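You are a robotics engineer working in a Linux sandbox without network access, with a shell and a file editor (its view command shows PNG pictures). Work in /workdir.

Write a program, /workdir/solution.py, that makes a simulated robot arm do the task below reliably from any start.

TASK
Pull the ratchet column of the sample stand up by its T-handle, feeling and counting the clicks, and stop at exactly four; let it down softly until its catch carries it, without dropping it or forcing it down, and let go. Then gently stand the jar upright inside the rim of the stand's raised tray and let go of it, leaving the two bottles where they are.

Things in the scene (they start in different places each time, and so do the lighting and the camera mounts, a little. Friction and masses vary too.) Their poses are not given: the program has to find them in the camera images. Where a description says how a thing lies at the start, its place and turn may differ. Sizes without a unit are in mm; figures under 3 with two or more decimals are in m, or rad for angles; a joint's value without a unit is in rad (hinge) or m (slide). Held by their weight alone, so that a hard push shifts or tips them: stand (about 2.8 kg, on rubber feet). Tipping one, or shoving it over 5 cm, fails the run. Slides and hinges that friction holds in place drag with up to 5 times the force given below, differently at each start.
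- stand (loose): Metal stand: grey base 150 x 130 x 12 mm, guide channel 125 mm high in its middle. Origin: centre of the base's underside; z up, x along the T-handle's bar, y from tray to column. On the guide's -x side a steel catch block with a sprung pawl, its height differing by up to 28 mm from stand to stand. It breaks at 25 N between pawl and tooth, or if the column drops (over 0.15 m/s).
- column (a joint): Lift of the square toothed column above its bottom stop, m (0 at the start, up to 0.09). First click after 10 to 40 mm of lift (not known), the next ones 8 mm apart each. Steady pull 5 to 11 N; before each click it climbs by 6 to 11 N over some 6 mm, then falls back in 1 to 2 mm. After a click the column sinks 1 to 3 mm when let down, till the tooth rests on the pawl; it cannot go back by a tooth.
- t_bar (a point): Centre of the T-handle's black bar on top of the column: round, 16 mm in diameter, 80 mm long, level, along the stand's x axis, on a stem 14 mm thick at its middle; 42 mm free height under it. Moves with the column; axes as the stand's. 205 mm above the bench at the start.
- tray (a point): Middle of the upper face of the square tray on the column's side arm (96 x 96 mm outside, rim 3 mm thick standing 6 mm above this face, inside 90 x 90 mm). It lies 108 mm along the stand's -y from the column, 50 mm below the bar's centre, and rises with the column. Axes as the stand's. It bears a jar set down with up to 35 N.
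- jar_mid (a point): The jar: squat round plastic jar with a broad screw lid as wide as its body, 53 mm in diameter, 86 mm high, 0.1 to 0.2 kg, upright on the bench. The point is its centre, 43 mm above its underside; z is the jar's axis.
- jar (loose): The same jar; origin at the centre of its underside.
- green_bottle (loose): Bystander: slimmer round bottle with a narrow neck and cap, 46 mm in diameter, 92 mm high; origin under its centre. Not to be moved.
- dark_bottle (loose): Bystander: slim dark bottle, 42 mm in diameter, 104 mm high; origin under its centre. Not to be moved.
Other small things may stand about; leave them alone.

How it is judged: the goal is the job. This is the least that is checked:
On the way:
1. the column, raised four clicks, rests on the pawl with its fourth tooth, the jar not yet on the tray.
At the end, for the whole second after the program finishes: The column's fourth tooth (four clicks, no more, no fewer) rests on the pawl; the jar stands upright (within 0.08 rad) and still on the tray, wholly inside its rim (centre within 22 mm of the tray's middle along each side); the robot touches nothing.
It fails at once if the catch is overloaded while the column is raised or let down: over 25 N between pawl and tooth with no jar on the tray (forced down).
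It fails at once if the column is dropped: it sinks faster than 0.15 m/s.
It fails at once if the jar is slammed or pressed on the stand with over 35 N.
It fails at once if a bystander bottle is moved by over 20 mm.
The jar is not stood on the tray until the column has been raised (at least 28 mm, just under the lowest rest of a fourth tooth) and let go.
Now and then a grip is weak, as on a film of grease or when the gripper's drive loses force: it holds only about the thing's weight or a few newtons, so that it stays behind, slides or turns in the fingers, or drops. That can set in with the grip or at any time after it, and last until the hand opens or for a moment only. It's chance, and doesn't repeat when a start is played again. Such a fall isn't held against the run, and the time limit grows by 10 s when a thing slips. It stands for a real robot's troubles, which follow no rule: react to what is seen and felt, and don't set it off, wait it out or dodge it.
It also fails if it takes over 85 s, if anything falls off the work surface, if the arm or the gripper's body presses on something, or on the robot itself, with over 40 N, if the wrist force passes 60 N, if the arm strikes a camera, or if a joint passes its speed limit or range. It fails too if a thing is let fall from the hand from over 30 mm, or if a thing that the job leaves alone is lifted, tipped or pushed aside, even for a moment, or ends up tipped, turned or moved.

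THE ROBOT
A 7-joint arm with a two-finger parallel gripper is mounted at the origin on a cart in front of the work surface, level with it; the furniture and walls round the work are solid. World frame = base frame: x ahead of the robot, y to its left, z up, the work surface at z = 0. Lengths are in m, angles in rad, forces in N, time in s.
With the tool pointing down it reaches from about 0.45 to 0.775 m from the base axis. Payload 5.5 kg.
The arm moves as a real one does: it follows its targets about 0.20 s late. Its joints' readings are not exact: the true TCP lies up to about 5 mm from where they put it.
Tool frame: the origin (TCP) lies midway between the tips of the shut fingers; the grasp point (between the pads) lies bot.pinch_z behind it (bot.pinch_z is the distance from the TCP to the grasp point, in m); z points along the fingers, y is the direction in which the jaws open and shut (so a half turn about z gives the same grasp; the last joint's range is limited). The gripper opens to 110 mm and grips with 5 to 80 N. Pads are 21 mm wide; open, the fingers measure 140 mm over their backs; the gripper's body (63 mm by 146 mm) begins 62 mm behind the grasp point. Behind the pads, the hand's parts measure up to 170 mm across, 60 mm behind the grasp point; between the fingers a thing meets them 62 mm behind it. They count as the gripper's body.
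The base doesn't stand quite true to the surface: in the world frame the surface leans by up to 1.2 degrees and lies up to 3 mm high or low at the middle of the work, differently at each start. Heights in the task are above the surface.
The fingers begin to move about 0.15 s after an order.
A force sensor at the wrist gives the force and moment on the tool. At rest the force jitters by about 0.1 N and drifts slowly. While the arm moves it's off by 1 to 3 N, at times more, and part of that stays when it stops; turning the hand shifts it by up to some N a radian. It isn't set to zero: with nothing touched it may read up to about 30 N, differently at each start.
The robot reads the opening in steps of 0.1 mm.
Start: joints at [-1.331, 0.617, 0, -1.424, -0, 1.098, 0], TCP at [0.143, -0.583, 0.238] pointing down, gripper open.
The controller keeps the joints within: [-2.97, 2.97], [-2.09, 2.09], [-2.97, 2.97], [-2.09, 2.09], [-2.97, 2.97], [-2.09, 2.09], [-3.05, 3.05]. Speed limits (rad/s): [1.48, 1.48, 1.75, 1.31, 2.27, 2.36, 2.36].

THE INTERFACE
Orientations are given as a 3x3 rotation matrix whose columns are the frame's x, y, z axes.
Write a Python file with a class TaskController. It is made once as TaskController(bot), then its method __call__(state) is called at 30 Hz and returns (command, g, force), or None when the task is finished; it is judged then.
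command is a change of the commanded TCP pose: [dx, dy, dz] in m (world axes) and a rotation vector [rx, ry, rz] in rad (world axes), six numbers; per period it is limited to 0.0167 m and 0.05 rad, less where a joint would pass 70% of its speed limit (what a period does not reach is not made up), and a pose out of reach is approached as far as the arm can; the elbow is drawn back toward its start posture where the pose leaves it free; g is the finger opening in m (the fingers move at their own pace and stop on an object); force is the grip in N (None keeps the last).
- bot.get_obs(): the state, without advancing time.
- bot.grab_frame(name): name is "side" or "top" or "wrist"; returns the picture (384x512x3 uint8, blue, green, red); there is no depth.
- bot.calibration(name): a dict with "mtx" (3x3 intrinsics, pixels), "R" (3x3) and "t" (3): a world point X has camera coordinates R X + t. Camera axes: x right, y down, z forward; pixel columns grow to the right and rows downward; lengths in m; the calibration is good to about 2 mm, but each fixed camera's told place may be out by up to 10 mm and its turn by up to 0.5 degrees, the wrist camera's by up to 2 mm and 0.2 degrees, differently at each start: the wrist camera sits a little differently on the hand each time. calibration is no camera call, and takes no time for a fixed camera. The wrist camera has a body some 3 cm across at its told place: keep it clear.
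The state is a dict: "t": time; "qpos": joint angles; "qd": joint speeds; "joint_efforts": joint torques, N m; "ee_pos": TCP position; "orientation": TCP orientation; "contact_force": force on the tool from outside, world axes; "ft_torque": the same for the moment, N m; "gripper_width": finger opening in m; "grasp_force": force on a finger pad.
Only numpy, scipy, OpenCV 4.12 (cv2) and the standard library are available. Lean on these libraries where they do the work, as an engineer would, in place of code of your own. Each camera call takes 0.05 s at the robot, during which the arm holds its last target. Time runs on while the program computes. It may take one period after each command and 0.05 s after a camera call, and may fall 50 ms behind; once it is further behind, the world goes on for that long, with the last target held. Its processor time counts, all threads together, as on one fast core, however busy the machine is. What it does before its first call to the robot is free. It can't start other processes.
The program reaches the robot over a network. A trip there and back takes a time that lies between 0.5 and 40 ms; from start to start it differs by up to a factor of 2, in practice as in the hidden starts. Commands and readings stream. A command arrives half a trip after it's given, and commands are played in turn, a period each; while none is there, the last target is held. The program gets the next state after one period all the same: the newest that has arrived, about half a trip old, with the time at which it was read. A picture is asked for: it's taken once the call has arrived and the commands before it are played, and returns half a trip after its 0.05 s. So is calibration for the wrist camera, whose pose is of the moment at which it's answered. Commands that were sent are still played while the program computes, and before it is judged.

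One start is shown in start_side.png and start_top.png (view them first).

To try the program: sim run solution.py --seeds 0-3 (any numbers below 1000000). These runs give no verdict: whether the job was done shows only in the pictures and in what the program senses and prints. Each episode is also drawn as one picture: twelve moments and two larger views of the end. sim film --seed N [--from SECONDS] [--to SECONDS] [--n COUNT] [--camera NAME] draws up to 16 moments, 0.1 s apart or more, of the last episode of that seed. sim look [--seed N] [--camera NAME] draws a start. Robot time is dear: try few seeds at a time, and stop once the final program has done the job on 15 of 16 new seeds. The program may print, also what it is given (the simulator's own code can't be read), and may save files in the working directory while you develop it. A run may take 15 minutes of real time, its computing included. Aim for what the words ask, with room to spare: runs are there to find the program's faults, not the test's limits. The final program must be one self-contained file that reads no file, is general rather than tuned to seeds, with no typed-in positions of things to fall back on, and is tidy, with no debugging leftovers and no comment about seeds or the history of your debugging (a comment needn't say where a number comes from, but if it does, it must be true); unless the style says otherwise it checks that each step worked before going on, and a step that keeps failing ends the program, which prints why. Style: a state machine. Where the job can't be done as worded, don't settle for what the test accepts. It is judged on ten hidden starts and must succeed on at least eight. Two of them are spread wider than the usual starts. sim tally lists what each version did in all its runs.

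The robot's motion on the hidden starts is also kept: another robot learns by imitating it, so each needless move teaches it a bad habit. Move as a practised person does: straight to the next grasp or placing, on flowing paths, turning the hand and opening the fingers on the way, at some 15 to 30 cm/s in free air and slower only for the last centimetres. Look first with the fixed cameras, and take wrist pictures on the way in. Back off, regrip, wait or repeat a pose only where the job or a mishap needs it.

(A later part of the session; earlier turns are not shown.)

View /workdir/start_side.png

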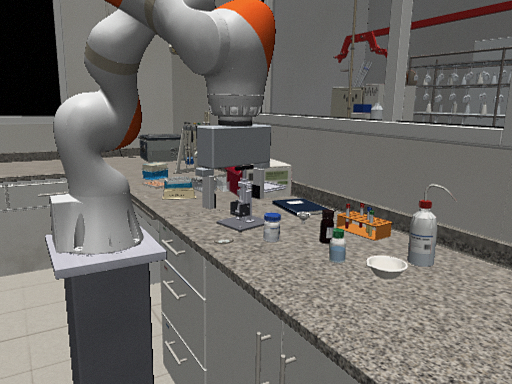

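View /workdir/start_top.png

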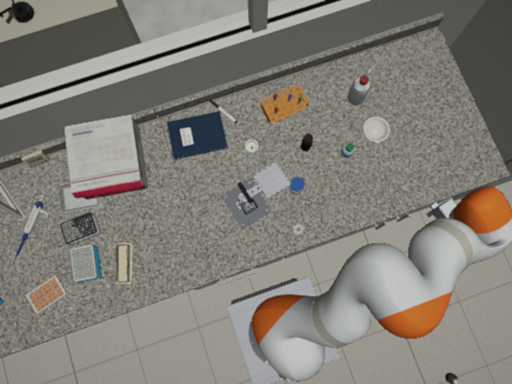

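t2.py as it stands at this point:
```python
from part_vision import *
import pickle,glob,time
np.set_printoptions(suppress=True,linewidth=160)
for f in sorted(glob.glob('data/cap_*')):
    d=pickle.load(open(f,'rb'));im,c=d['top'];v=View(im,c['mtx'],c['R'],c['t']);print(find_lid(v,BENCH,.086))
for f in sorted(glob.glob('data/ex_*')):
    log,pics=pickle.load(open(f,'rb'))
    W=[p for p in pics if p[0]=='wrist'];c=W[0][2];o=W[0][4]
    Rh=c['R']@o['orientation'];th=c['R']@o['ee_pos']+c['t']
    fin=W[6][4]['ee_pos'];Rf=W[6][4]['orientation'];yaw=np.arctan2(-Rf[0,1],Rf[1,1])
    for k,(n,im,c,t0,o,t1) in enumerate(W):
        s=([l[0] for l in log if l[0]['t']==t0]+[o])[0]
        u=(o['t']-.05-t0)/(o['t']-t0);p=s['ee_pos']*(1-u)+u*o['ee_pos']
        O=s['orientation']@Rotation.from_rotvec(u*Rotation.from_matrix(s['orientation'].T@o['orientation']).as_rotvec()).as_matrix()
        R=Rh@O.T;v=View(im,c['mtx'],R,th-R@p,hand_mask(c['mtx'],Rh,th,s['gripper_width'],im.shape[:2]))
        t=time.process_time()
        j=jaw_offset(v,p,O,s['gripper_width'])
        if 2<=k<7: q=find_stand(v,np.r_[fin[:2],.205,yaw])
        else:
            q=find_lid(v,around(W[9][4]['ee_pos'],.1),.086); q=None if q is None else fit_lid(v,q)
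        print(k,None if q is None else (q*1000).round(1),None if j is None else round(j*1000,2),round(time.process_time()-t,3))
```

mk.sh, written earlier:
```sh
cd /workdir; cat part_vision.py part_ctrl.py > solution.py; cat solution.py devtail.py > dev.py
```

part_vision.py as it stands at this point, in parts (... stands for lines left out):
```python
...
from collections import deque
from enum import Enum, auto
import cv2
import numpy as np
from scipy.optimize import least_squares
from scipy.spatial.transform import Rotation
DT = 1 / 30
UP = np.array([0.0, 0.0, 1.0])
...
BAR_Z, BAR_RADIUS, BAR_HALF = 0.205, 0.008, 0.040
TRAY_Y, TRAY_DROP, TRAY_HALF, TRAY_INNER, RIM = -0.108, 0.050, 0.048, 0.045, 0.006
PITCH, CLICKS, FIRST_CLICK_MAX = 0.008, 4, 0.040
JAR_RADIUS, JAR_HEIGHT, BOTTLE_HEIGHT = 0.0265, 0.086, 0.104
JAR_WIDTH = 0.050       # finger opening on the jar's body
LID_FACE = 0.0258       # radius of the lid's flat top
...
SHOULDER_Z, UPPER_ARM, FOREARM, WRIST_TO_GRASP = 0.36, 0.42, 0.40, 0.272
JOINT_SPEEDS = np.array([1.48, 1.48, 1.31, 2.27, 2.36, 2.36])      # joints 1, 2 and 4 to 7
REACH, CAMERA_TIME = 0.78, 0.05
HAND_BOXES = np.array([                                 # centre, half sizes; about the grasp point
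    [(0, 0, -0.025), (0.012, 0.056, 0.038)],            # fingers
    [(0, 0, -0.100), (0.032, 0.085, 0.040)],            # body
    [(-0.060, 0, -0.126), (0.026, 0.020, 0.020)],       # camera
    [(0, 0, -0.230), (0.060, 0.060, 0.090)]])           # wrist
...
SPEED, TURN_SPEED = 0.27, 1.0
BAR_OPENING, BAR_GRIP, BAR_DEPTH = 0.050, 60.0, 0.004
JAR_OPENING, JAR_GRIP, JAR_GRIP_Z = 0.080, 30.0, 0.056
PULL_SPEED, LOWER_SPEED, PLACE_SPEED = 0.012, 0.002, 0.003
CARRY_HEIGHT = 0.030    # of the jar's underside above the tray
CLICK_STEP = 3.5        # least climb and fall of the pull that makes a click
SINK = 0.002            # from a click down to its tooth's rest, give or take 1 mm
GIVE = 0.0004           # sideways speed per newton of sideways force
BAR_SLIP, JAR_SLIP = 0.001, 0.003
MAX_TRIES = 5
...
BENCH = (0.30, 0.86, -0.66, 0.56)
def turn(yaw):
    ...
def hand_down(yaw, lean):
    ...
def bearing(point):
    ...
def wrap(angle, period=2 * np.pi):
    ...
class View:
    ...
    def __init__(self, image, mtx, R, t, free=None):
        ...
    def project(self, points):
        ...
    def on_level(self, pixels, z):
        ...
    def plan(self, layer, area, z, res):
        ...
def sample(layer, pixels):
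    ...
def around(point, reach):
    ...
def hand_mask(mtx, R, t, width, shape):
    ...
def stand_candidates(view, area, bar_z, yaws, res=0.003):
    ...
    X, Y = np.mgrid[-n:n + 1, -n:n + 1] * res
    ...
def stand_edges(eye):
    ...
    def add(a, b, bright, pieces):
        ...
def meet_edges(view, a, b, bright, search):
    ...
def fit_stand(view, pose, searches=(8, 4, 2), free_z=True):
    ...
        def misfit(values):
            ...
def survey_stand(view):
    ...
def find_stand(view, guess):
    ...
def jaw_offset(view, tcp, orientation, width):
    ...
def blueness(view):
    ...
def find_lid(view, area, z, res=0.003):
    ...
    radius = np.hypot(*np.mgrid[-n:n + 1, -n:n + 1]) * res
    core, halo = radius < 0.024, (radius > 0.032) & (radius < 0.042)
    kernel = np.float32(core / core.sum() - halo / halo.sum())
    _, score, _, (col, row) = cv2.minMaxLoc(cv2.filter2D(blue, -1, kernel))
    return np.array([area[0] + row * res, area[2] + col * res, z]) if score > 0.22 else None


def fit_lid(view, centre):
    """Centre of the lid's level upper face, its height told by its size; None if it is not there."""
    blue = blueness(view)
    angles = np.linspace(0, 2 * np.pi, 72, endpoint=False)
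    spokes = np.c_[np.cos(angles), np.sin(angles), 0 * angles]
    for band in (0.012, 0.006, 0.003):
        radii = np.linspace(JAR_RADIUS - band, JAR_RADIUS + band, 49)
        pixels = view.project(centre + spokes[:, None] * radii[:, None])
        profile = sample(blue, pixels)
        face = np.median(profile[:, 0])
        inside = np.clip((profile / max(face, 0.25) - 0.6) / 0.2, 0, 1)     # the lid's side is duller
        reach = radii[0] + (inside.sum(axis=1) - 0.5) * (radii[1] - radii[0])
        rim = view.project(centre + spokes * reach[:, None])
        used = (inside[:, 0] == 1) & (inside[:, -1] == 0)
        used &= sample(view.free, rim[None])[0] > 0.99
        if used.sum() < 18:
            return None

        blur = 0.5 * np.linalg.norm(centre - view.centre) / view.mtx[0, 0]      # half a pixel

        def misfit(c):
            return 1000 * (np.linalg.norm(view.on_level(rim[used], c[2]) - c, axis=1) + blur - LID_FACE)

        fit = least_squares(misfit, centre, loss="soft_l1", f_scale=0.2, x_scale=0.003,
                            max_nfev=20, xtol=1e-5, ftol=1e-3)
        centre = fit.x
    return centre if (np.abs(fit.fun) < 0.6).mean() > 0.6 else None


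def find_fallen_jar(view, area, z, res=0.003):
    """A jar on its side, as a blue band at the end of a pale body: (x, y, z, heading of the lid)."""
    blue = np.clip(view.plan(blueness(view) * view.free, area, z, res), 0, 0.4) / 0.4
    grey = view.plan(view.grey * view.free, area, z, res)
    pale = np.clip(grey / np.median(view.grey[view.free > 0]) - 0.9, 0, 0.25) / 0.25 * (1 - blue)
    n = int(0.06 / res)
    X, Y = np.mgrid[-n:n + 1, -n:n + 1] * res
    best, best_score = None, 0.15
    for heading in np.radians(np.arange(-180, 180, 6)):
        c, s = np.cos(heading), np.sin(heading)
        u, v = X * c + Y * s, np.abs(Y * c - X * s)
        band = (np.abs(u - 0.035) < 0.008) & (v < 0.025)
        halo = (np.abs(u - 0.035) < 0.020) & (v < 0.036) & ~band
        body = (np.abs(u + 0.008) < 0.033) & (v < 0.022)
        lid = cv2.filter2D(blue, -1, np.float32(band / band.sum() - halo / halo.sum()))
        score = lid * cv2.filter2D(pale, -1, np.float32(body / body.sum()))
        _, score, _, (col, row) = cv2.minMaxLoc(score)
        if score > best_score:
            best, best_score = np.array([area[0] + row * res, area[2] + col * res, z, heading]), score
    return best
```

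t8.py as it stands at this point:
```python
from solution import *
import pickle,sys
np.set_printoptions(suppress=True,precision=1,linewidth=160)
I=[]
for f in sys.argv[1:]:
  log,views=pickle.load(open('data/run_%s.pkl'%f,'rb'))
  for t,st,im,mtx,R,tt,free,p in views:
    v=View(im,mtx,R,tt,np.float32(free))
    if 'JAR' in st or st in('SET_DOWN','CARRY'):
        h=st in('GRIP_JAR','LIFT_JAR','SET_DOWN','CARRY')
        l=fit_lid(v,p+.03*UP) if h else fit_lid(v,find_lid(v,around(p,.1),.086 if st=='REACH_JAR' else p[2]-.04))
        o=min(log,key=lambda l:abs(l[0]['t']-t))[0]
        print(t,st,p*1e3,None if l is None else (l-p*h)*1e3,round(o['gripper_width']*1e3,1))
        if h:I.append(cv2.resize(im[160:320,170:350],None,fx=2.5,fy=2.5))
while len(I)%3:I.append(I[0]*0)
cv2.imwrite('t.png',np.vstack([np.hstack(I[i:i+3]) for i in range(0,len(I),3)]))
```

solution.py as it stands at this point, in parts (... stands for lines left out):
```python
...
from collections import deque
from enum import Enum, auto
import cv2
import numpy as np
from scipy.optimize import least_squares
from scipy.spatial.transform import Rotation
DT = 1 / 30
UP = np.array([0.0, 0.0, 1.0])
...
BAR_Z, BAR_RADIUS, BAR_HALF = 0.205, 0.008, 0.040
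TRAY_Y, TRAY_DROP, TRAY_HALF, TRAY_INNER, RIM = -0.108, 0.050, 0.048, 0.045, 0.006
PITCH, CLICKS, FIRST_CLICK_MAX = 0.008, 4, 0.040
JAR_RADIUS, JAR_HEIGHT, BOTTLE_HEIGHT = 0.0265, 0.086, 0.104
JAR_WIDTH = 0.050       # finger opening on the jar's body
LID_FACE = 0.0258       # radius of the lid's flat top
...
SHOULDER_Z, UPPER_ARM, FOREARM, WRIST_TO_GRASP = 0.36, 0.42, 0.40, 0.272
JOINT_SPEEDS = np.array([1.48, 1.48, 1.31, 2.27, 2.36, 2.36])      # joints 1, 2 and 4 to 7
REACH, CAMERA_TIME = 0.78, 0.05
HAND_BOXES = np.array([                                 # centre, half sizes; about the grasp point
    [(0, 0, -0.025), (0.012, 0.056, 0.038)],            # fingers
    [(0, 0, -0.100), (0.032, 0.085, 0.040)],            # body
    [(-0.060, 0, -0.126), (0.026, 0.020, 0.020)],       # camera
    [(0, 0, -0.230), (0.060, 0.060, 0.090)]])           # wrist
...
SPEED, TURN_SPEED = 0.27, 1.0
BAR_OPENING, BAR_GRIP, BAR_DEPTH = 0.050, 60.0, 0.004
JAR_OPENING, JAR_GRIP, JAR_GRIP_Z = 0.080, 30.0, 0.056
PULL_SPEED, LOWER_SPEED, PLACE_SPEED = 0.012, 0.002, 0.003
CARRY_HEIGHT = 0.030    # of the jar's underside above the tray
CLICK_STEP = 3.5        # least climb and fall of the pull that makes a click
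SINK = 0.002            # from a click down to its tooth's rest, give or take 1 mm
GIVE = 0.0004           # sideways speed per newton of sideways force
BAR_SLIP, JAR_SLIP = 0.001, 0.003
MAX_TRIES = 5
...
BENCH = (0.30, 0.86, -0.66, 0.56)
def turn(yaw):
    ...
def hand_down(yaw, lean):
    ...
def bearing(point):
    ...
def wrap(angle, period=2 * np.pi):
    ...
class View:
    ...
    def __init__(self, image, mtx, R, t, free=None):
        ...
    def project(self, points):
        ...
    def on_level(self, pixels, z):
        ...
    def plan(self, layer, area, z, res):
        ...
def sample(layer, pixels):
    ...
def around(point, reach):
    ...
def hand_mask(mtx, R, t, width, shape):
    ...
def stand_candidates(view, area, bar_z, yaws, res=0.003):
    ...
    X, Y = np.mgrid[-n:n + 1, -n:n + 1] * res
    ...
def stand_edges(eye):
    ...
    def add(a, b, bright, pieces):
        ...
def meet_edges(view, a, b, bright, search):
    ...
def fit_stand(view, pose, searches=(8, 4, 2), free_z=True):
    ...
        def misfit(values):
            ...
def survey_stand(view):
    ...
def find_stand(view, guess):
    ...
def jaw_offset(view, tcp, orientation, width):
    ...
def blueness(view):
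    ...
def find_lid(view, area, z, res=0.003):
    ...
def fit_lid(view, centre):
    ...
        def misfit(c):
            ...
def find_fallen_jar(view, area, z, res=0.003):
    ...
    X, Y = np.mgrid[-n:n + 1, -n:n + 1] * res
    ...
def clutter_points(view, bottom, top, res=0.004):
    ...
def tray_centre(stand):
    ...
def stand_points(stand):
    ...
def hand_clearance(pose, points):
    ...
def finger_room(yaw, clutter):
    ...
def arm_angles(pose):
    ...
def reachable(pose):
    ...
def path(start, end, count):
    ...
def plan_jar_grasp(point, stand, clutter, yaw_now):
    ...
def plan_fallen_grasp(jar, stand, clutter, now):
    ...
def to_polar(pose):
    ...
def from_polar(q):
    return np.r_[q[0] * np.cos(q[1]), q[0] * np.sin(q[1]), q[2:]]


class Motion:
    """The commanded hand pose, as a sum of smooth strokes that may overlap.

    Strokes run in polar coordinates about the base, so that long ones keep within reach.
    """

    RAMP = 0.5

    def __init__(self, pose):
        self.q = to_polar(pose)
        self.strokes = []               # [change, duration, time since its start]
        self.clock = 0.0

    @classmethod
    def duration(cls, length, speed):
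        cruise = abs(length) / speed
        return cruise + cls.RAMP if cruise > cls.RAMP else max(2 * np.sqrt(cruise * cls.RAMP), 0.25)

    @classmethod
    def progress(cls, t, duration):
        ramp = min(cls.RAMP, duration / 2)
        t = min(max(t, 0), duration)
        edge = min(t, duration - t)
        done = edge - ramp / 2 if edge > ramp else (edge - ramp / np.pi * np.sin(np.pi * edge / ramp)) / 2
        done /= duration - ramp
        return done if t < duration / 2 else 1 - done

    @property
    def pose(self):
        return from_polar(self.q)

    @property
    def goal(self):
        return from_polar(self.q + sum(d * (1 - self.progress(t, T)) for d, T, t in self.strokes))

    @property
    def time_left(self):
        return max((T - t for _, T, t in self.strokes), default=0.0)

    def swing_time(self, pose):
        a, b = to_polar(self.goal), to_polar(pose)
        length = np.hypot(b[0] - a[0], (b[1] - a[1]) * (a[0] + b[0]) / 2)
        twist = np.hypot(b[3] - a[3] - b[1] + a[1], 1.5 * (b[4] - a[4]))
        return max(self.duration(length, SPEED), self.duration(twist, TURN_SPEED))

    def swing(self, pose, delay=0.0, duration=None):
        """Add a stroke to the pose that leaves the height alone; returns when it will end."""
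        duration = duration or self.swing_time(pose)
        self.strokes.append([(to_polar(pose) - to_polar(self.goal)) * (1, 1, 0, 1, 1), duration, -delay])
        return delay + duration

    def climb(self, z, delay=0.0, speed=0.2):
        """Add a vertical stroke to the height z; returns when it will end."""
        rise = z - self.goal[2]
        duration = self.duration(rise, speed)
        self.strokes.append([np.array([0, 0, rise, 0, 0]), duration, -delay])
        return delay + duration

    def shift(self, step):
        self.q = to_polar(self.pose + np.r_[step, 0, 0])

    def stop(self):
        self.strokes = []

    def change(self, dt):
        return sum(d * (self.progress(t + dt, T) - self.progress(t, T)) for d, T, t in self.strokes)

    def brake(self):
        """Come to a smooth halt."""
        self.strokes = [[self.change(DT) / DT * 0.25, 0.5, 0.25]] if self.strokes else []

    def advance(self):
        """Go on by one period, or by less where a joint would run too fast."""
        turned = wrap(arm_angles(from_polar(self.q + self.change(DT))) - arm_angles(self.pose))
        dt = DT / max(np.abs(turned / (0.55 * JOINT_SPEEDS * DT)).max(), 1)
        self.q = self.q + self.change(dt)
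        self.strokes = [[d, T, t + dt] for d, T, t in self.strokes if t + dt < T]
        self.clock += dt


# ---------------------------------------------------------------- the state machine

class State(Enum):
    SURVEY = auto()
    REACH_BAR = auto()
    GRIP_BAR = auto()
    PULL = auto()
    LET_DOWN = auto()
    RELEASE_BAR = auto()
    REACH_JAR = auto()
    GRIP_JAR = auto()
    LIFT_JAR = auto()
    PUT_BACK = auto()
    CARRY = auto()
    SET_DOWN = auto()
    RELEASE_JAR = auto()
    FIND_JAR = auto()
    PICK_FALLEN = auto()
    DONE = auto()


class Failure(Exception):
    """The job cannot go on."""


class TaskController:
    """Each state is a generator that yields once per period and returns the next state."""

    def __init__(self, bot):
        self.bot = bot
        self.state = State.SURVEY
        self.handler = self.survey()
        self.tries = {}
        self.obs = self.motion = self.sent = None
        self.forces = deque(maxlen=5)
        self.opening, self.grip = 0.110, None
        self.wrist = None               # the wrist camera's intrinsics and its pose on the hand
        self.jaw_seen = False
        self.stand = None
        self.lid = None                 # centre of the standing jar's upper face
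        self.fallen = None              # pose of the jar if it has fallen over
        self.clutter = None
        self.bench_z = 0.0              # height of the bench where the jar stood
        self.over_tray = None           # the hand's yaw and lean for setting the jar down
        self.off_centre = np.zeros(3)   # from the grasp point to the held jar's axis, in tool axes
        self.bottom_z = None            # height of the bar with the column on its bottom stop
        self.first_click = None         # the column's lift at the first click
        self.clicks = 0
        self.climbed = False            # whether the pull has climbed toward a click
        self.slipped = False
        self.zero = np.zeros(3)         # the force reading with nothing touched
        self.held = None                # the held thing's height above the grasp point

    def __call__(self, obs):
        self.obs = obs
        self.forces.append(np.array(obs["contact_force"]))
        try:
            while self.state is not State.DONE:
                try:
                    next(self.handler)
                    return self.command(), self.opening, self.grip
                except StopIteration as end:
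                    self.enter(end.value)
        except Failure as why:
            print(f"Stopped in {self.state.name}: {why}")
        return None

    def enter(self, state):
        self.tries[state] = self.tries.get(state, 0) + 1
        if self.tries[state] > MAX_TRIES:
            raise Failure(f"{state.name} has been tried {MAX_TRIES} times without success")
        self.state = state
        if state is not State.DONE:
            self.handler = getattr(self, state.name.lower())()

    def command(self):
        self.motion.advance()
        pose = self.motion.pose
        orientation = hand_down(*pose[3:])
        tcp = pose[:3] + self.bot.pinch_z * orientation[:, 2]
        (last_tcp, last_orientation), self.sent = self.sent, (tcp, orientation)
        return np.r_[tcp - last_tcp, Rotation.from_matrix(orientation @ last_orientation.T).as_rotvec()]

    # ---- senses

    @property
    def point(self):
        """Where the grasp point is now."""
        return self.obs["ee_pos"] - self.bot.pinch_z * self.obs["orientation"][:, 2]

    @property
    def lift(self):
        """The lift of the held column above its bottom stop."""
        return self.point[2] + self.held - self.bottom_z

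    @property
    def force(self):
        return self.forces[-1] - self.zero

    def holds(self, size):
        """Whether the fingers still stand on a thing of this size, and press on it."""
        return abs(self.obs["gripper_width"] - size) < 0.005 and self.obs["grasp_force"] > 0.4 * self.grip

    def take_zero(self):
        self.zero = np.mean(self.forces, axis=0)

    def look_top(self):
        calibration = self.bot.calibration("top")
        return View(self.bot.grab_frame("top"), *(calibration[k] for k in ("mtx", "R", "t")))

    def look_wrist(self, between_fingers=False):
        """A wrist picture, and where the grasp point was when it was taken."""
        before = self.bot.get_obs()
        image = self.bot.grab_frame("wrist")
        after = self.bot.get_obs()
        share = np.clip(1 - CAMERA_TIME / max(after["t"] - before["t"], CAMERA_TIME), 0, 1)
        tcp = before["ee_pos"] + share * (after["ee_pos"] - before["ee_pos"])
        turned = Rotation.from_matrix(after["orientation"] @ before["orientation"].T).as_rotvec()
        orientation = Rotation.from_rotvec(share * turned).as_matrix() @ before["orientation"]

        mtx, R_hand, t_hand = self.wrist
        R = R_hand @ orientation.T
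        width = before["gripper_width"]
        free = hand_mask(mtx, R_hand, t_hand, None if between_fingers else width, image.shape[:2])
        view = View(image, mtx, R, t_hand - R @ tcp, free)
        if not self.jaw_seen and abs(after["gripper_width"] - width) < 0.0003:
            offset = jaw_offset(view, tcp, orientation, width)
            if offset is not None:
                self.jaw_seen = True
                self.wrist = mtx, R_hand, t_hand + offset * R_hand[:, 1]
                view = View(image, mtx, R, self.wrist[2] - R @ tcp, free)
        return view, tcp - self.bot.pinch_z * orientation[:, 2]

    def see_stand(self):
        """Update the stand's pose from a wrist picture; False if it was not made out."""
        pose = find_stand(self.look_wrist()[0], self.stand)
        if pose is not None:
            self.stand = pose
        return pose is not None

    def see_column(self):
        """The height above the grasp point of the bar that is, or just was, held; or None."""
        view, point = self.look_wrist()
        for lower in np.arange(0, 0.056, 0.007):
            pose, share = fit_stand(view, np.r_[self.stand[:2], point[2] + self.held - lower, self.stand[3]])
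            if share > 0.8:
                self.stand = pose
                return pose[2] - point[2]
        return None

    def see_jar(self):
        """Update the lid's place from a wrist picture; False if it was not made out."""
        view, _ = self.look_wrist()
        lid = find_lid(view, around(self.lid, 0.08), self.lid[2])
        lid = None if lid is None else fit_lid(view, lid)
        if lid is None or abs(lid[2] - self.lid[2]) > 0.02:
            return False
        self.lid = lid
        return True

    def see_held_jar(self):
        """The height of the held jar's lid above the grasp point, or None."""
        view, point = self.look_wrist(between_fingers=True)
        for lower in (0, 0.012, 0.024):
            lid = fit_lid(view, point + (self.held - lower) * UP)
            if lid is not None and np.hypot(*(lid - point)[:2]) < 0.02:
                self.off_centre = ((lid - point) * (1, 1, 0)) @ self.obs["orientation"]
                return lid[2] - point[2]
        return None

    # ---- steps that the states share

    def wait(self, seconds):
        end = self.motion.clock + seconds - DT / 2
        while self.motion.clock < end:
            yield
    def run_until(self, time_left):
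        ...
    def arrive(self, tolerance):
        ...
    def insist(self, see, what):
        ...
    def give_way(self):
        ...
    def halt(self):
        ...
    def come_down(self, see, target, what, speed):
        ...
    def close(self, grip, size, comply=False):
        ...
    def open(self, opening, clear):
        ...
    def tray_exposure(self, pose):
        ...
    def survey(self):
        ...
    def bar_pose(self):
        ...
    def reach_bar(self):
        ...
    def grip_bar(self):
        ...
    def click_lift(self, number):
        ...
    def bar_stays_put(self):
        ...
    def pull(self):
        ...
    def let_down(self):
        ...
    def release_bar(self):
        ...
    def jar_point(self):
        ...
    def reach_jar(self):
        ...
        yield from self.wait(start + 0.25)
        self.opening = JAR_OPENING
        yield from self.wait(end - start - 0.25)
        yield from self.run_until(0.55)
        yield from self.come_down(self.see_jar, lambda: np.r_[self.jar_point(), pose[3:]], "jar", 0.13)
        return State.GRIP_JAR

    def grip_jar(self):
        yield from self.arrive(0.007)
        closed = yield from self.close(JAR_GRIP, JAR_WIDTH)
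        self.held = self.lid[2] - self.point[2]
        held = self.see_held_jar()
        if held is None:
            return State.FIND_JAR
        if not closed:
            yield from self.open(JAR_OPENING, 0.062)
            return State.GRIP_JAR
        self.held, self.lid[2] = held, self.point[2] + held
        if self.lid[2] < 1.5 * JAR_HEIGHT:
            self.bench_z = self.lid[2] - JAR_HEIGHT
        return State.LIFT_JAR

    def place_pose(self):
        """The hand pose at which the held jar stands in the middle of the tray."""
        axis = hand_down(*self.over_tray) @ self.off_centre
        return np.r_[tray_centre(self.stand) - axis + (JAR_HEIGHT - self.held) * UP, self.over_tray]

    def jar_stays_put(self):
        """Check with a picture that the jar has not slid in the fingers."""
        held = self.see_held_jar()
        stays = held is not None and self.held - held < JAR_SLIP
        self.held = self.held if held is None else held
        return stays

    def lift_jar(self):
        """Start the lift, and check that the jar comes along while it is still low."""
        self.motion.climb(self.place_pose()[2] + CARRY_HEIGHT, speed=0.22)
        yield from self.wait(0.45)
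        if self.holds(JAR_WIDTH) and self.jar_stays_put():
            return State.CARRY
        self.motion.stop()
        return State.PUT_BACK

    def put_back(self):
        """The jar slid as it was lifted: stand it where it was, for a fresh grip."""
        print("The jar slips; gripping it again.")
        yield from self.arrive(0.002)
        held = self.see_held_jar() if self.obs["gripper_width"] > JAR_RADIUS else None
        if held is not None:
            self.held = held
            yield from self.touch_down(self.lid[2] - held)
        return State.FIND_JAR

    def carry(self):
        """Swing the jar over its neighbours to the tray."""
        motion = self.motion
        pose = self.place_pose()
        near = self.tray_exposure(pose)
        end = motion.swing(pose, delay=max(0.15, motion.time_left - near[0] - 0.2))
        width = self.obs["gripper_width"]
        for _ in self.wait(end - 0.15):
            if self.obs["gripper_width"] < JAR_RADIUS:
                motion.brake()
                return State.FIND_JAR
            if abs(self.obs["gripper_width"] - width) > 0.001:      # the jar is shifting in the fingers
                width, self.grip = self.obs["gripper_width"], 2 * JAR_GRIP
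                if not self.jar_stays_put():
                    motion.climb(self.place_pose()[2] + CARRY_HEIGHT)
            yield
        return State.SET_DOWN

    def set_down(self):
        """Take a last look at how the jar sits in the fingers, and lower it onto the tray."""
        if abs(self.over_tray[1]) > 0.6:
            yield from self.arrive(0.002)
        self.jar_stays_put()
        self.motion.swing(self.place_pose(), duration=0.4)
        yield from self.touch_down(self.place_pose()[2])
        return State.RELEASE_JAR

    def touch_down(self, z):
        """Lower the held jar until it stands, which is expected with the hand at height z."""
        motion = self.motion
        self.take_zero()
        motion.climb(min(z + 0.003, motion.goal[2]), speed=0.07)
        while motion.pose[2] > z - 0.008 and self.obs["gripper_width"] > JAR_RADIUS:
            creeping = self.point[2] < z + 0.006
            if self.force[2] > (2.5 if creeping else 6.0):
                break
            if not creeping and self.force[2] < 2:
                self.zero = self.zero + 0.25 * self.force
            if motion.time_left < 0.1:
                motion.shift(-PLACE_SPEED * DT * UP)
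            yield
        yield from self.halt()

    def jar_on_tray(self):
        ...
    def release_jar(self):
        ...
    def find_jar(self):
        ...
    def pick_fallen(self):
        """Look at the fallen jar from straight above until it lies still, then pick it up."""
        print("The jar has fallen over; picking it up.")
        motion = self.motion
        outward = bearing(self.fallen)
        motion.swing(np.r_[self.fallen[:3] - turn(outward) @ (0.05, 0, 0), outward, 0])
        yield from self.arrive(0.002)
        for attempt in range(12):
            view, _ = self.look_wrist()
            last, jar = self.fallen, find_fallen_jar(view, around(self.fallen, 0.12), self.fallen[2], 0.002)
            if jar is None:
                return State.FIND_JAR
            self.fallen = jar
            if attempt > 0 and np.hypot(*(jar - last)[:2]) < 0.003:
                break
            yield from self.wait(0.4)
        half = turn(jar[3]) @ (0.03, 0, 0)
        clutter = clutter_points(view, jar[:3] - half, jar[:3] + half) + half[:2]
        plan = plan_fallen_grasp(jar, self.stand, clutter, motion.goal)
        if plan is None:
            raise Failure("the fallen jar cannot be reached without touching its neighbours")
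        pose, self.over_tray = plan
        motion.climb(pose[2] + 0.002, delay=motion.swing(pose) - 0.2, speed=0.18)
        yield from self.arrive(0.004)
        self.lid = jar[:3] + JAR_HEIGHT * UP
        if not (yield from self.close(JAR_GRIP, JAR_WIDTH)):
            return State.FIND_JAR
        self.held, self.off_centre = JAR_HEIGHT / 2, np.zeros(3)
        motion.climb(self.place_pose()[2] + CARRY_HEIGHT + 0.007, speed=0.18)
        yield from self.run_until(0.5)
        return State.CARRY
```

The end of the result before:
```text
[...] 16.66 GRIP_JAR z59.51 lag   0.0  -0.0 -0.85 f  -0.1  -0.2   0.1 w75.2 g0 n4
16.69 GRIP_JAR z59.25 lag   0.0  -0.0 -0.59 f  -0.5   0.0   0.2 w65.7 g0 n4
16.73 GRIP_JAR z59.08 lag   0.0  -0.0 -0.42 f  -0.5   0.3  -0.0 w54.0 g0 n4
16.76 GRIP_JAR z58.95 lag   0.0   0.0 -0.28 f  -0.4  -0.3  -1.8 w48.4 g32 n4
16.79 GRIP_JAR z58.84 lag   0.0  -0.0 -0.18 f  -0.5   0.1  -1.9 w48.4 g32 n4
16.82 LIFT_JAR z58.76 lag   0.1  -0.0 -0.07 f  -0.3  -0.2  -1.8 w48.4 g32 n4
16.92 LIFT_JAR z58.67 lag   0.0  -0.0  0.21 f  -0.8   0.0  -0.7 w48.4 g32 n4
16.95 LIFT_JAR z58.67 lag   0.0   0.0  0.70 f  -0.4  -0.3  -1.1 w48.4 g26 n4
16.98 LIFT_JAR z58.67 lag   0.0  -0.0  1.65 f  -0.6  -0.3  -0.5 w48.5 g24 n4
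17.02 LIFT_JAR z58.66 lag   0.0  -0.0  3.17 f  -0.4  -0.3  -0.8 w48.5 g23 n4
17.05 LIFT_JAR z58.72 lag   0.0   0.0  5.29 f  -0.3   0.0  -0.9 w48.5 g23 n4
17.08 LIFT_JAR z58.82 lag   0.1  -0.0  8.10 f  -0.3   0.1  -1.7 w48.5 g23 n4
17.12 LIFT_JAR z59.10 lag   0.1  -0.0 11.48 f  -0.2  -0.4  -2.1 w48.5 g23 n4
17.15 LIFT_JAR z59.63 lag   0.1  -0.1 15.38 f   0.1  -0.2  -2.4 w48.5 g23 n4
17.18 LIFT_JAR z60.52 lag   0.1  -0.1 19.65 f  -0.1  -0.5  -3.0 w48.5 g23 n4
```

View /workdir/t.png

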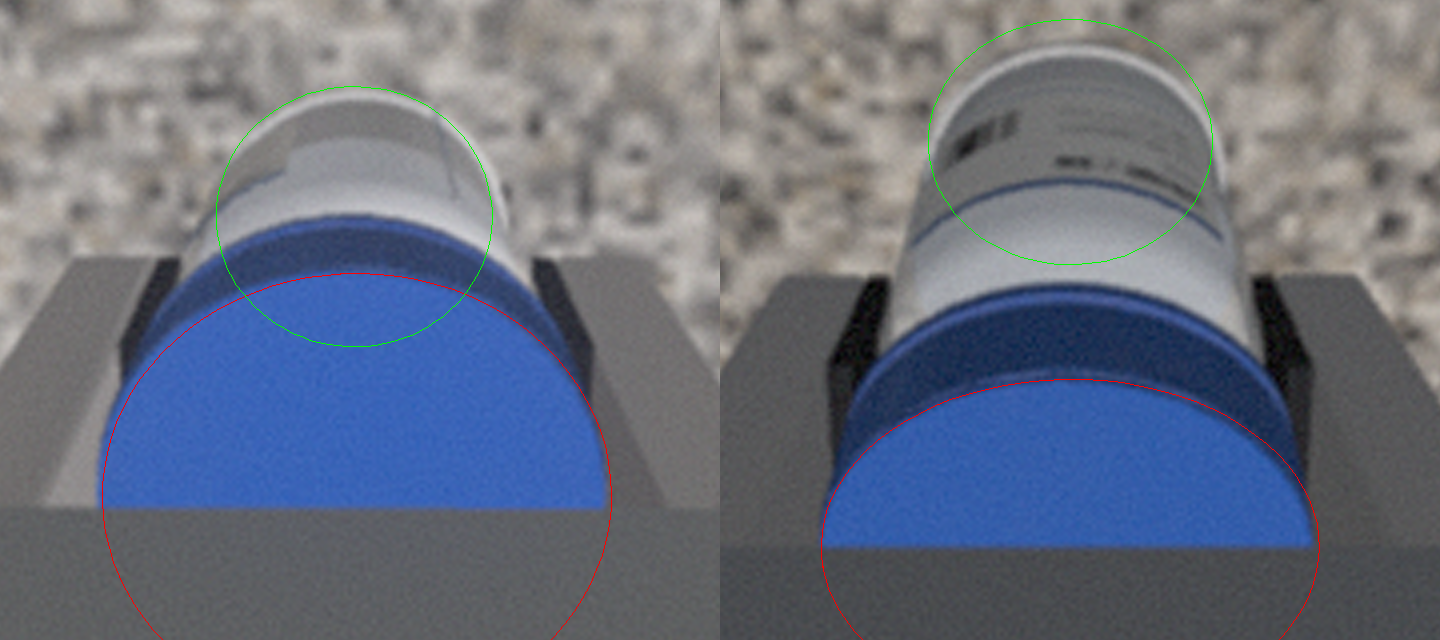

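```bash
cd /workdir; python3 - <<'E'
def rep(a,b):
    global s
    assert s.count(a)==1,(a,s.count(a)); s=s.replace(a,b)
def span(a,b,new):
    global s
    i=s.index(a);j=s.index(b,i) if b else len(s);s=s[:i]+new+s[j:]
s=open('part_vision.py').read()
span("def fit_lid(","def find_fallen_jar",'''def fit_lid(view, centre, only_height=False):
    """Centre of the lid's level upper face, its height told by its size; None if it is not there."""
    blue = blueness(view)
    centre = np.array(centre, float)
    active = [2] if only_height else [0, 1, 2]
    angles = np.linspace(0, 2 * np.pi, 72, endpoint=False)
    spokes = np.c_[np.cos(angles), np.sin(angles), 0 * angles]
    for band in (0.012, 0.006, 0.003):
        radii = np.linspace(LID_FACE - band, LID_FACE + band, 49)
        pixels = view.project(centre + spokes[:, None] * radii[:, None])
        profile = sample(blue, pixels)
        face = max(np.percentile(profile[:, 0], 85), 0.25)
        inside = np.clip((profile / face - 0.6) / 0.2, 0, 1)            # the lid's side is duller
        inside = np.minimum.accumulate(inside, axis=1)
        reach = radii[0] + (inside.sum(axis=1) - 0.5) * (radii[1] - radii[0])
        rim = view.project(centre + spokes * reach[:, None])
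        used = (inside[:, 0] == 1) & (inside[:, -1] == 0) & (sample(view.free, rim[None])[0] > 0.99)
        if used.sum() < (8 if only_height else 24):
            return None
        blur = 0.5 * np.linalg.norm(centre - view.centre) / view.mtx[0, 0]      # half a pixel

        def misfit(values):
            trial = centre.copy()
            trial[active] = values
            return 1000 * (np.linalg.norm(view.on_level(rim[used], trial[2]) - trial, axis=1) + blur - LID_FACE)

        fit = least_squares(misfit, centre[active], loss="soft_l1", f_scale=0.2, x_scale=0.003,
                            max_nfev=20, xtol=1e-5, ftol=1e-3)
        centre[active] = fit.x
    return centre if (np.abs(fit.fun) < (1.5 if only_height else 0.6)).mean() > 0.6 else None


''')
open('part_vision.py','w').write(s)
s=open('part_ctrl.py').read()
rep("        self.off_centre = np.zeros(3)   # from the grasp point to the held jar's axis, in tool axes\n","        self.lid_at_grip = None         # the held lid's height as it looked when gripped\n        self.slide = 0.0                # how far the jar has slid down in the fingers since\n")
span("    def see_held_jar(self):","    # ---- steps",'''    def see_held_lid(self):
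        """The height of the held jar's lid above the grasp point, or None."""
        view, point = self.look_wrist(between_fingers=True)
        for lower in (0, 0.015, 0.030):
            lid = fit_lid(view, point + (self.held - lower) * UP, only_height=True)
            if lid is not None:
                return lid[2] - point[2]
        return None

''')
span("    def grip_jar(self):","    def lift_jar",'''    def grip_jar(self):
        yield from self.arrive(0.007)
        if not (yield from self.close(JAR_GRIP, JAR_WIDTH)):
            missed = self.obs["gripper_width"] < JAR_RADIUS
            yield from self.open(JAR_OPENING, 0.062)
            return State.FIND_JAR if missed else State.GRIP_JAR
        self.held, self.slide = self.lid[2] - self.point[2], 0.0
        self.lid_at_grip = self.see_held_lid()
        if self.lid[2] < 1.5 * JAR_HEIGHT:
            self.bench_z = self.lid[2] - JAR_HEIGHT
        return State.LIFT_JAR

    def place_pose(self):
        """The hand pose at which the held jar stands in the middle of the tray."""
        return np.r_[tray_centre(self.stand) + (JAR_HEIGHT - self.held + self.slide) * UP, self.over_tray]

    def jar_stays_put(self):
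        """Check with a picture, if the lid shows in the hand, that the jar has not slid."""
        if self.lid_at_grip is None:
            return True
        lid = self.see_held_lid()
        if lid is not None:
            self.slide = max(self.lid_at_grip - lid, 0)
        return lid is not None and self.slide < JAR_SLIP

''')
span("        held = self.see_held_jar() if self.obs","        return State.FIND_JAR",'''        if self.obs["gripper_width"] > JAR_RADIUS:
            self.jar_stays_put()
            yield from self.touch_down(self.lid[2] - self.held + self.slide)
''')
rep('''        if abs(self.over_tray[1]) > 0.6:
            yield from self.arrive(0.002)
        self.jar_stays_put()
        self.motion.swing(self.place_pose(), duration=0.4)
''','''        self.jar_stays_put()
''')
rep("while motion.pose[2] > z - 0.008 and","while motion.pose[2] > z - self.slide - 0.008 and")
rep("self.held, self.off_centre = JAR_HEIGHT / 2, np.zeros(3)","self.held, self.slide, self.lid_at_grip = JAR_HEIGHT / 2, 0.0, None")
open('part_ctrl.py','w').write(s)
E
sh mk.sh; sed -i 's/fit_lid(v,p+.03\*UP)/fit_lid(v,p+.03*UP,True)/' t8.py; python3 t8.py 221223374 221255391 221282547 221285777 220500848;  python3 t2.py | tail -30 | grep -E '^[1789] '; sed -n '/# ---- steps/,$p' part_ctrl.py
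```

```text
15.1583 REACH_JAR [ 612.4 -242.9  211.2] [ 601.4 -252.9   90.2] 80.0
15.8583 REACH_JAR [ 602.8 -253.1  117.9] [ 601.1 -252.8   88.6] 80.0
16.825 GRIP_JAR [ 601.  -252.8   58.7] [ 0.   0.  28.5] 48.4
17.35 LIFT_JAR [ 601.  -252.7   75. ] [ 0.   0.  28.1] 48.5
19.0167 SET_DOWN [461.3 -85.5 299.3] [ 0.   0.  28.2] 48.5
23.05 RELEASE_JAR [436.  -65.6 333.6] [434.5 -62.5 296.5] 80.0
15.1833 REACH_JAR [ 519.4 -186.1  226.1] [ 521.5 -187.4   87.4] 80.0
15.8167 REACH_JAR [ 521.4 -187.5  119.2] [ 521.5 -187.3   86.4] 80.0
16.7917 GRIP_JAR [ 521.5 -187.4   56.7] [ 0.   0.  29.8] 49.7
17.2917 LIFT_JAR [ 521.4 -187.3   68.9] [ 0.   0.  29.5] 49.7
19.0917 SET_DOWN [ 533.9 -110.8  303.5] [ 0.   0.  29.6] 49.7
24.9 RELEASE_JAR [536.  -79.8 328. ] [542.3 -76.5 294.7] 80.0
13.3667 REACH_JAR [ 581.2 -373.9  213. ] [ 569.  -390.5   83.9] 80.0
14.1083 REACH_JAR [ 569.7 -390.2  111.9] [ 568.3 -389.9   82.7] 80.0
15.0917 GRIP_JAR [ 568.5 -390.    53.2] [ 0.   0.  30.7] 48.0
15.6 LIFT_JAR [ 568.2 -389.8   66.3] [ 0.   0.  30.7] 47.9
17.2833 SET_DOWN [ 582.  -187.9  279.5] [ 0.   0.  30.7] 47.9
20.7917 RELEASE_JAR [ 578.1 -157.6  315.6] [ 577.7 -157.2  280.9] 80.0
16.375 REACH_JAR [ 533.4 -400.7  209.9] [ 513.2 -421.3   80.4] 80.0
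17.175 REACH_JAR [ 514.  -421.1  109.3] [ 513.  -420.7   80.3] 80.0
18.15 GRIP_JAR [ 513.1 -420.7   50.7] [ 0.   0.  30.2] 48.6
18.65 LIFT_JAR [ 513.  -420.6   63.9] [ 0.   0.  30.1] 48.6
20.9583 SET_DOWN [550.8   7.3 290.1] [ 0.   0.  30.2] 48.6
24.2917 RELEASE_JAR [541.1  36.6 324.1] [541.5  35.7 290.8] 80.0
13.725 REACH_JAR [ 590.9 -316.1  209. ] [ 592.7 -325.3   78.6] 80.0
14.4417 REACH_JAR [ 592.6 -325.3  114.5] [ 592.8 -325.    79.5] 80.0
15.45 GRIP_JAR [ 592.9 -325.    53.8] [ 0.   0.  24.7] 51.1
16.0 LIFT_JAR [ 592.7 -324.9   70. ] [ 0.  0. 20.] 51.1
19.5583 FIND_JAR [ 593.  -325.1  124.5] [ 596.9 -326.3   79.3] 80.0
19.9 REACH_JAR [ 594.5 -325.5  128.4] [ 596.8 -326.4   79.6] 80.0
20.5167 REACH_JAR [ 596.9 -326.4  113.1] [ 597.  -326.4   79.4] 80.0
21.525 GRIP_JAR [ 597.  -326.4   53.7] [ 0.   0.  24.9] 51.1
22.075 LIFT_JAR [ 596.9 -326.3   69.8] [ 0.   0.  24.8] 51.1
23.6833 SET_DOWN [ 599.9 -125.7  276. ] [ 0.  0. 25.] 51.1
26.9 RELEASE_JAR [594.2 -94.2 307.1] [593.4 -94.7 273.6] 80.0
1 [ 510.  -271.5   89.1] -1.35 0.022
7 [ 508.3 -272.3   88.3] -1.36 0.011
8 [ 506.3 -272.8   87.7] -1.39 0.01
9 [ 506.3 -272.7   86.8] -1.34 0.013
1 [ 574.3 -176.6   86.4] 0.63 0.01
7 [ 574.5 -177.    86.6] 0.63 0.009
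8 [ 573.4 -177.9   85.4] 0.63 0.009
9 [ 573.6 -177.6   85.4] 0.63 0.01
1 [ 600.2 -242.    89.3] -1.07 0.01
7 [ 598.9 -251.    86.2] -1.11 0.008
8 [ 597.3 -250.2   82.6] -1.08 0.008
9 [ 597.5 -249.8   83.7] -1.08 0.008
    # ---- steps that the states share

    def wait(self, seconds):
        end = self.motion.clock + seconds - DT / 2
        while self.motion.clock < end:
            yield

    def run_until(self, time_left):
        while self.motion.time_left > time_left:
            yield

    def arrive(self, tolerance):
        yield from self.run_until(0)
        for _ in range(45):
            if np.linalg.norm(self.point - self.motion.pose[:3]) < tolerance:
                return
            yield
        raise Failure("the arm does not reach its target")

    def insist(self, see, what):
        for _ in range(5):
            if see():
                return
            yield from self.wait(0.2)
        raise Failure(f"the wrist camera does not show the {what}")

    def give_way(self):
        """Follow sideways forces, so that the stand is neither tipped nor shoved."""
        side = self.force * (1, 1, 0)
        excess = side * max(1 - 0.7 / max(np.linalg.norm(side), 1e-6), 0)
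        self.motion.shift(np.clip(GIVE * excess, -0.005, 0.005) * DT)

    def halt(self):
        """Stop sinking, and take back the travel that the arm has yet to follow."""
        self.motion.stop()
        self.motion.shift(max(self.point[2] - self.motion.pose[2], 0) * UP)
        yield

    def come_down(self, see, target, what, speed):
        """From above a thing, come down round it, correcting the aim by two wrist pictures."""
        motion = self.motion
        yield from self.insist(see, what)
        off = np.hypot(*(target() - motion.goal)[:2])
        motion.swing(target(), duration=0.4 + 6 * off)
        motion.climb(target()[2], delay=8 * off, speed=speed)
        yield from self.run_until(0.55)
        if see():
            motion.swing(target(), duration=0.35)
            motion.climb(target()[2], delay=0.2)

    def close(self, grip, size, comply=False):
        """Shut the fingers; True if they stop on a thing of this size."""
        self.opening, self.grip = 0.0, grip
        widths = deque(maxlen=3)
        for tick in range(60):
            if comply:
                if self.obs["gripper_width"] > size + 0.012:
                    self.take_zero()
                self.give_way()
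            yield
            widths.append(self.obs["gripper_width"])
            if tick > 8 and np.ptp(widths) < 0.00025 and widths[-1] < size + 0.006:
                break
        return self.holds(size)

    def open(self, opening, clear):
        self.opening = opening
        for _ in range(45):
            if self.obs["gripper_width"] > clear:
                return
            yield
        raise Failure("the fingers do not open")

    def tray_exposure(self, pose):
        """For a swing to the pose: when the hand is first and last near the tray (or None)."""
        duration = self.motion.swing_time(pose)
        way = np.array(path(self.motion.goal, pose, 41))
        close = np.linalg.norm(way[:, :2] - tray_centre(self.stand)[:2], axis=1) < 0.17
        near = [t for t in np.linspace(0, duration, 25) if close[round(40 * Motion.progress(t, duration))]]
        return (near[0], near[-1]) if near else None

    # ---- states

    def survey(self):
        """Find stand, jar and the jar's neighbours with the top camera."""
        tcp, orientation = self.obs["ee_pos"], self.obs["orientation"]
        self.sent = tcp, orientation
        self.motion = Motion(np.r_[self.point, np.arctan2(-orientation[0, 1], orientation[1, 1]), 0])
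        camera = self.bot.calibration("wrist")
        self.wrist = camera["mtx"], camera["R"] @ orientation, camera["R"] @ tcp + camera["t"]
        self.look_wrist()
        for _ in range(3):
            view = self.look_top()
            self.stand, self.lid = survey_stand(view), find_lid(view, BENCH, JAR_HEIGHT)
            if self.stand is not None and self.lid is not None:
                self.clutter = clutter_points(view, self.lid * (1, 1, 0), self.lid)
                return State.REACH_BAR
            yield
        raise Failure("the top camera does not show both the stand and the jar")

    def bar_pose(self):
        x, y, z, yaw = self.stand
        outward = bearing(self.stand)
        return np.array([x, y, z - BAR_DEPTH, outward + wrap(yaw - outward, np.pi), 0])

    def reach_bar(self):
        """Swing over the bar and come down round it."""
        motion = self.motion
        self.opening = BAR_OPENING
        motion.climb(self.stand[2] + 0.105, speed=0.08)
        end = motion.swing(self.bar_pose())
        motion.climb(self.stand[2] + 0.045, delay=end - 0.5, speed=0.12)
        yield from self.wait(end)
        yield from self.come_down(self.see_stand, self.bar_pose, "stand", 0.09)
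        return State.GRIP_BAR

    def grip_bar(self):
        yield from self.arrive(0.005)
        closed = yield from self.close(BAR_GRIP, 2 * BAR_RADIUS, comply=True)
        self.held = self.stand[2] - self.point[2]
        held = self.see_column()
        if held is not None:
            self.held = held
        if self.bottom_z is None:
            self.bottom_z = self.stand[2]
        return State.PULL if closed and held is not None else State.RELEASE_BAR

    def click_lift(self, number):
        return self.first_click + (number - 1) * PITCH

    def bar_stays_put(self):
        """Check with a picture that the bar has not slid in the fingers."""
        held = self.see_column()
        stays = held is not None and self.held - held < BAR_SLIP
        if not stays and held is not None:
            self.held = held
        return stays

    def pull(self):
        """Pull steadily. A click is a climb and a fall of the force with the bar still in place."""
        trail = deque()                 # (lift, pull) since the last click, over 12 mm at most
        speed, start, checked = 0.0, self.lift, self.lift
        self.slipped = self.climbed = False
        while self.clicks < CLICKS:
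            lift, pull = self.lift, -self.force[2]
            trail.append((lift, pull))
            while len(trail) > 1 and not max(start + 0.0005, lift - 0.012) < trail[0][0]:
                trail.popleft()
            lifts, pulls = np.array(trail).T
            peak = pulls.argmax()
            before_climb = lifts[:peak][pulls[:peak] < pulls[peak] - CLICK_STEP]
            climbing = len(before_climb) > 0
            fell = pull < pulls[peak] - CLICK_STEP
            self.climbed |= climbing

            # No force is read while a picture is taken, so none is taken just before a click.
            if fell or lift > (max(checked, before_climb[-1]) + 0.008 if climbing else checked + 0.005):
                checked = lift
                self.slipped = not self.bar_stays_put()
            self.slipped |= not self.holds(2 * BAR_RADIUS)
            due = FIRST_CLICK_MAX if self.clicks == 0 else self.click_lift(self.clicks + 1)
            if self.slipped or lift > due + 0.0035 or pull > 27:
                return State.LET_DOWN
            if fell:
                trail.clear()
                if self.clicks == 0 and climbing and lift > 0.008:
                    self.first_click, self.clicks = lift, 1
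                elif self.clicks > 0 and lift > due - 0.0025:
                    self.clicks += 1

            # Ease up toward a stop just beyond the last click, and creep on if it is late.
            speed = min(speed + 0.06 * DT, PULL_SPEED)
            if self.clicks >= CLICKS - 1:
                to_go = self.click_lift(CLICKS) + 0.0016 - lift - (self.motion.pose[2] - self.point[2])
                speed = np.clip(5 * to_go, 0.003, speed)
            self.motion.shift(speed * DT * UP)
            self.give_way()
            yield
        yield from self.wait(0.1)
        return State.LET_DOWN

    def let_down(self):
        """Lower the column until the pawl, or the bottom stop, takes its weight from the hand."""
        if self.slipped:
            for _ in self.wait(0.25):
                if self.force[2] > 6:
                    return State.RELEASE_BAR
                yield
            self.bar_stays_put()
        checked, seen, top = self.point[2], self.lift, self.lift
        hanging = self.click_lift(CLICKS) - 0.0003 if self.clicks == CLICKS else np.inf
        while self.obs["gripper_width"] > BAR_RADIUS:
            push, rise = self.force[2], self.forces[-1][2] - self.forces[0][2]
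            if push > 6 or (push > 1 and rise > 2 and self.lift < hanging):
                break
            rest_near = self.clicks > 0 or self.lift < 0.006 or (self.climbed and self.lift > top - 0.009)
            if self.point[2] < checked - (0.002 if self.slipped and rest_near else 0.006):
                checked = self.point[2]
                self.slipped |= not self.bar_stays_put()
                if self.stand[2] - self.bottom_z > seen - 0.0005:       # it sinks no further
                    break
                seen = self.stand[2] - self.bottom_z
            self.motion.shift(-(LOWER_SPEED if rest_near else PULL_SPEED) * DT * UP)
            self.give_way()
            yield
        yield from self.halt()
        return State.RELEASE_BAR

    def release_bar(self):
        """Let go, and tell from the column's height on which tooth it rests."""
        yield from self.open(BAR_OPENING, 0.024)
        yield from self.insist(lambda: self.see_column() is not None, "column")
        rest = self.stand[2] - self.bottom_z
        if rest < 0.004:
            self.first_click, self.clicks = None, 0
        elif self.first_click is None:
            self.first_click, self.clicks = rest + SINK, 1
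        else:
            self.clicks = round((rest + SINK - self.first_click) / PITCH) + 1
        if self.clicks > CLICKS:
            raise Failure("the column has gone past its fourth tooth and cannot go back")
        if self.clicks == CLICKS:
            return State.REACH_JAR
        print(f"The column rests after {self.clicks} clicks; gripping the bar again.")
        self.motion.swing(self.bar_pose())
        self.motion.climb(self.bar_pose()[2], speed=0.08)
        return State.GRIP_BAR

    def jar_point(self):
        return self.lid - (JAR_HEIGHT - JAR_GRIP_Z) * UP

    def reach_jar(self):
        """Rise clear, swing over the jar and come down round it."""
        motion = self.motion
        plan = plan_jar_grasp(self.jar_point(), self.stand, self.clutter, motion.goal[3])
        if plan is None:
            raise Failure("no grasp of the jar is within reach")
        pose, self.over_tray = plan
        hover = pose[2] + 0.075
        near = self.tray_exposure(pose) if np.abs(pose - motion.goal)[[0, 1]].max() > 0.02 else None
        height = max(motion.goal[2], hover, self.stand[2] + 0.045 if near else 0)
        start = max(motion.climb(height, speed=0.15) - 0.45, 0)
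        end = motion.swing(pose, delay=start)
        sink = Motion.duration(height - hover, 0.2)
        motion.climb(hover, delay=max(start + (near[1] - 0.3 if near else 0), end + 0.45 - sink, start))
        yield from self.wait(start + 0.25)
        self.opening = JAR_OPENING
        yield from self.wait(end - start - 0.25)
        yield from self.run_until(0.55)
        yield from self.come_down(self.see_jar, lambda: np.r_[self.jar_point(), pose[3:]], "jar", 0.13)
        return State.GRIP_JAR

    def grip_jar(self):
        yield from self.arrive(0.007)
        if not (yield from self.close(JAR_GRIP, JAR_WIDTH)):
            missed = self.obs["gripper_width"] < JAR_RADIUS
            yield from self.open(JAR_OPENING, 0.062)
            return State.FIND_JAR if missed else State.GRIP_JAR
        self.held, self.slide = self.lid[2] - self.point[2], 0.0
        self.lid_at_grip = self.see_held_lid()
        if self.lid[2] < 1.5 * JAR_HEIGHT:
            self.bench_z = self.lid[2] - JAR_HEIGHT
        return State.LIFT_JAR

    def place_pose(self):
        """The hand pose at which the held jar stands in the middle of the tray."""
        return np.r_[tray_centre(self.stand) + (JAR_HEIGHT - self.held + self.slide) * UP, self.over_tray]

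    def jar_stays_put(self):
        """Check with a picture, if the lid shows in the hand, that the jar has not slid."""
        if self.lid_at_grip is None:
            return True
        lid = self.see_held_lid()
        if lid is not None:
            self.slide = max(self.lid_at_grip - lid, 0)
        return lid is not None and self.slide < JAR_SLIP

    def lift_jar(self):
        """Start the lift, and check that the jar comes along while it is still low."""
        self.motion.climb(self.place_pose()[2] + CARRY_HEIGHT, speed=0.22)
        yield from self.wait(0.45)
        if self.holds(JAR_WIDTH) and self.jar_stays_put():
            return State.CARRY
        self.motion.stop()
        return State.PUT_BACK

    def put_back(self):
        """The jar slid as it was lifted: stand it where it was, for a fresh grip."""
        print("The jar slips; gripping it again.")
        yield from self.arrive(0.002)
        if self.obs["gripper_width"] > JAR_RADIUS:
            self.jar_stays_put()
            yield from self.touch_down(self.lid[2] - self.held + self.slide)
        return State.FIND_JAR

    def carry(self):
        """Swing the jar over its neighbours to the tray."""
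        motion = self.motion
        pose = self.place_pose()
        near = self.tray_exposure(pose)
        end = motion.swing(pose, delay=max(0.15, motion.time_left - near[0] - 0.2))
        width = self.obs["gripper_width"]
        for _ in self.wait(end - 0.15):
            if self.obs["gripper_width"] < JAR_RADIUS:
                motion.brake()
                return State.FIND_JAR
            if abs(self.obs["gripper_width"] - width) > 0.001:      # the jar is shifting in the fingers
                width, self.grip = self.obs["gripper_width"], 2 * JAR_GRIP
                if not self.jar_stays_put():
                    motion.climb(self.place_pose()[2] + CARRY_HEIGHT)
            yield
        return State.SET_DOWN

    def set_down(self):
        """Take a last look at how the jar sits in the fingers, and lower it onto the tray."""
        self.jar_stays_put()
        yield from self.touch_down(self.place_pose()[2])
        return State.RELEASE_JAR

    def touch_down(self, z):
        """Lower the held jar until it stands, which is expected with the hand at height z."""
        motion = self.motion
        self.take_zero()
        motion.climb(min(z + 0.003, motion.goal[2]), speed=0.07)
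        while motion.pose[2] > z - self.slide - 0.008 and self.obs["gripper_width"] > JAR_RADIUS:
            creeping = self.point[2] < z + 0.006
            if self.force[2] > (2.5 if creeping else 6.0):
                break
            if not creeping and self.force[2] < 2:
                self.zero = self.zero + 0.25 * self.force
            if motion.time_left < 0.1:
                motion.shift(-PLACE_SPEED * DT * UP)
            yield
        yield from self.halt()

    def jar_on_tray(self):
        """Whether the lid, as last seen, is that of a jar standing inside the rim."""
        off = (self.lid - tray_centre(self.stand)) @ turn(self.stand[3])
        return np.abs(off[:2]).max() < 0.016 and abs(off[2] - JAR_HEIGHT) < 0.008

    def release_jar(self):
        """Let go, draw back and check that the jar stands on the tray."""
        yield from self.open(JAR_OPENING, 0.062)
        self.lid = tray_centre(self.stand) + JAR_HEIGHT * UP
        self.motion.climb(self.lid[2] + 0.040, speed=0.15)
        yield from self.arrive(0.010)
        return State.DONE if self.see_jar() and self.jar_on_tray() else State.FIND_JAR

    def find_jar(self):
        """After a mishap: open the hand, and look from ever further up where the jar has got to."""
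        motion = self.motion
        yield from self.open(JAR_OPENING, 0.062)
        motion.climb(max(motion.goal[2], self.lid[2] + 0.045), speed=0.15)
        yield from self.arrive(0.008)
        if self.see_jar():
            return State.DONE if self.jar_on_tray() else State.REACH_JAR

        motion.climb(max(motion.goal[2], self.stand[2] + 0.07))
        for place in (motion.goal[:2], self.lid[:2], self.stand[:2]):
            motion.swing(np.r_[place, 0, bearing(place), 0], delay=motion.time_left)
            yield from self.arrive(0.003)
            view, _ = self.look_wrist()
            for z in (self.bench_z, tray_centre(self.stand)[2]):
                lid = find_lid(view, BENCH, z + JAR_HEIGHT)
                lid = None if lid is None else fit_lid(view, lid)
                if lid is not None and abs(lid[2] - z - JAR_HEIGHT) < 0.015:
                    self.lid, self.clutter = lid, clutter_points(view, lid - JAR_HEIGHT * UP, lid)
                    return State.DONE if self.jar_on_tray() else State.REACH_JAR
            self.fallen = find_fallen_jar(view, around(place, 0.33), self.bench_z + JAR_RADIUS, 0.004)
            if self.fallen is not None:
                return State.PICK_FALLEN
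        raise Failure("the jar is lost")

    def pick_fallen(self):
        """Look at the fallen jar from straight above until it lies still, then pick it up."""
        print("The jar has fallen over; picking it up.")
        motion = self.motion
        outward = bearing(self.fallen)
        motion.swing(np.r_[self.fallen[:3] - turn(outward) @ (0.05, 0, 0), outward, 0])
        yield from self.arrive(0.002)
        for attempt in range(12):
            view, _ = self.look_wrist()
            last, jar = self.fallen, find_fallen_jar(view, around(self.fallen, 0.12), self.fallen[2], 0.002)
            if jar is None:
                return State.FIND_JAR
            self.fallen = jar
            if attempt > 0 and np.hypot(*(jar - last)[:2]) < 0.003:
                break
            yield from self.wait(0.4)
        half = turn(jar[3]) @ (0.03, 0, 0)
        clutter = clutter_points(view, jar[:3] - half, jar[:3] + half) + half[:2]
        plan = plan_fallen_grasp(jar, self.stand, clutter, motion.goal)
        if plan is None:
            raise Failure("the fallen jar cannot be reached without touching its neighbours")
        pose, self.over_tray = plan
        motion.climb(pose[2] + 0.002, delay=motion.swing(pose) - 0.2, speed=0.18)
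        yield from self.arrive(0.004)
        self.lid = jar[:3] + JAR_HEIGHT * UP
        if not (yield from self.close(JAR_GRIP, JAR_WIDTH)):
            return State.FIND_JAR
        self.held, self.slide, self.lid_at_grip = JAR_HEIGHT / 2, 0.0, None
        motion.climb(self.place_pose()[2] + CARRY_HEIGHT + 0.007, speed=0.18)
        yield from self.run_until(0.5)
        return State.CARRY
```

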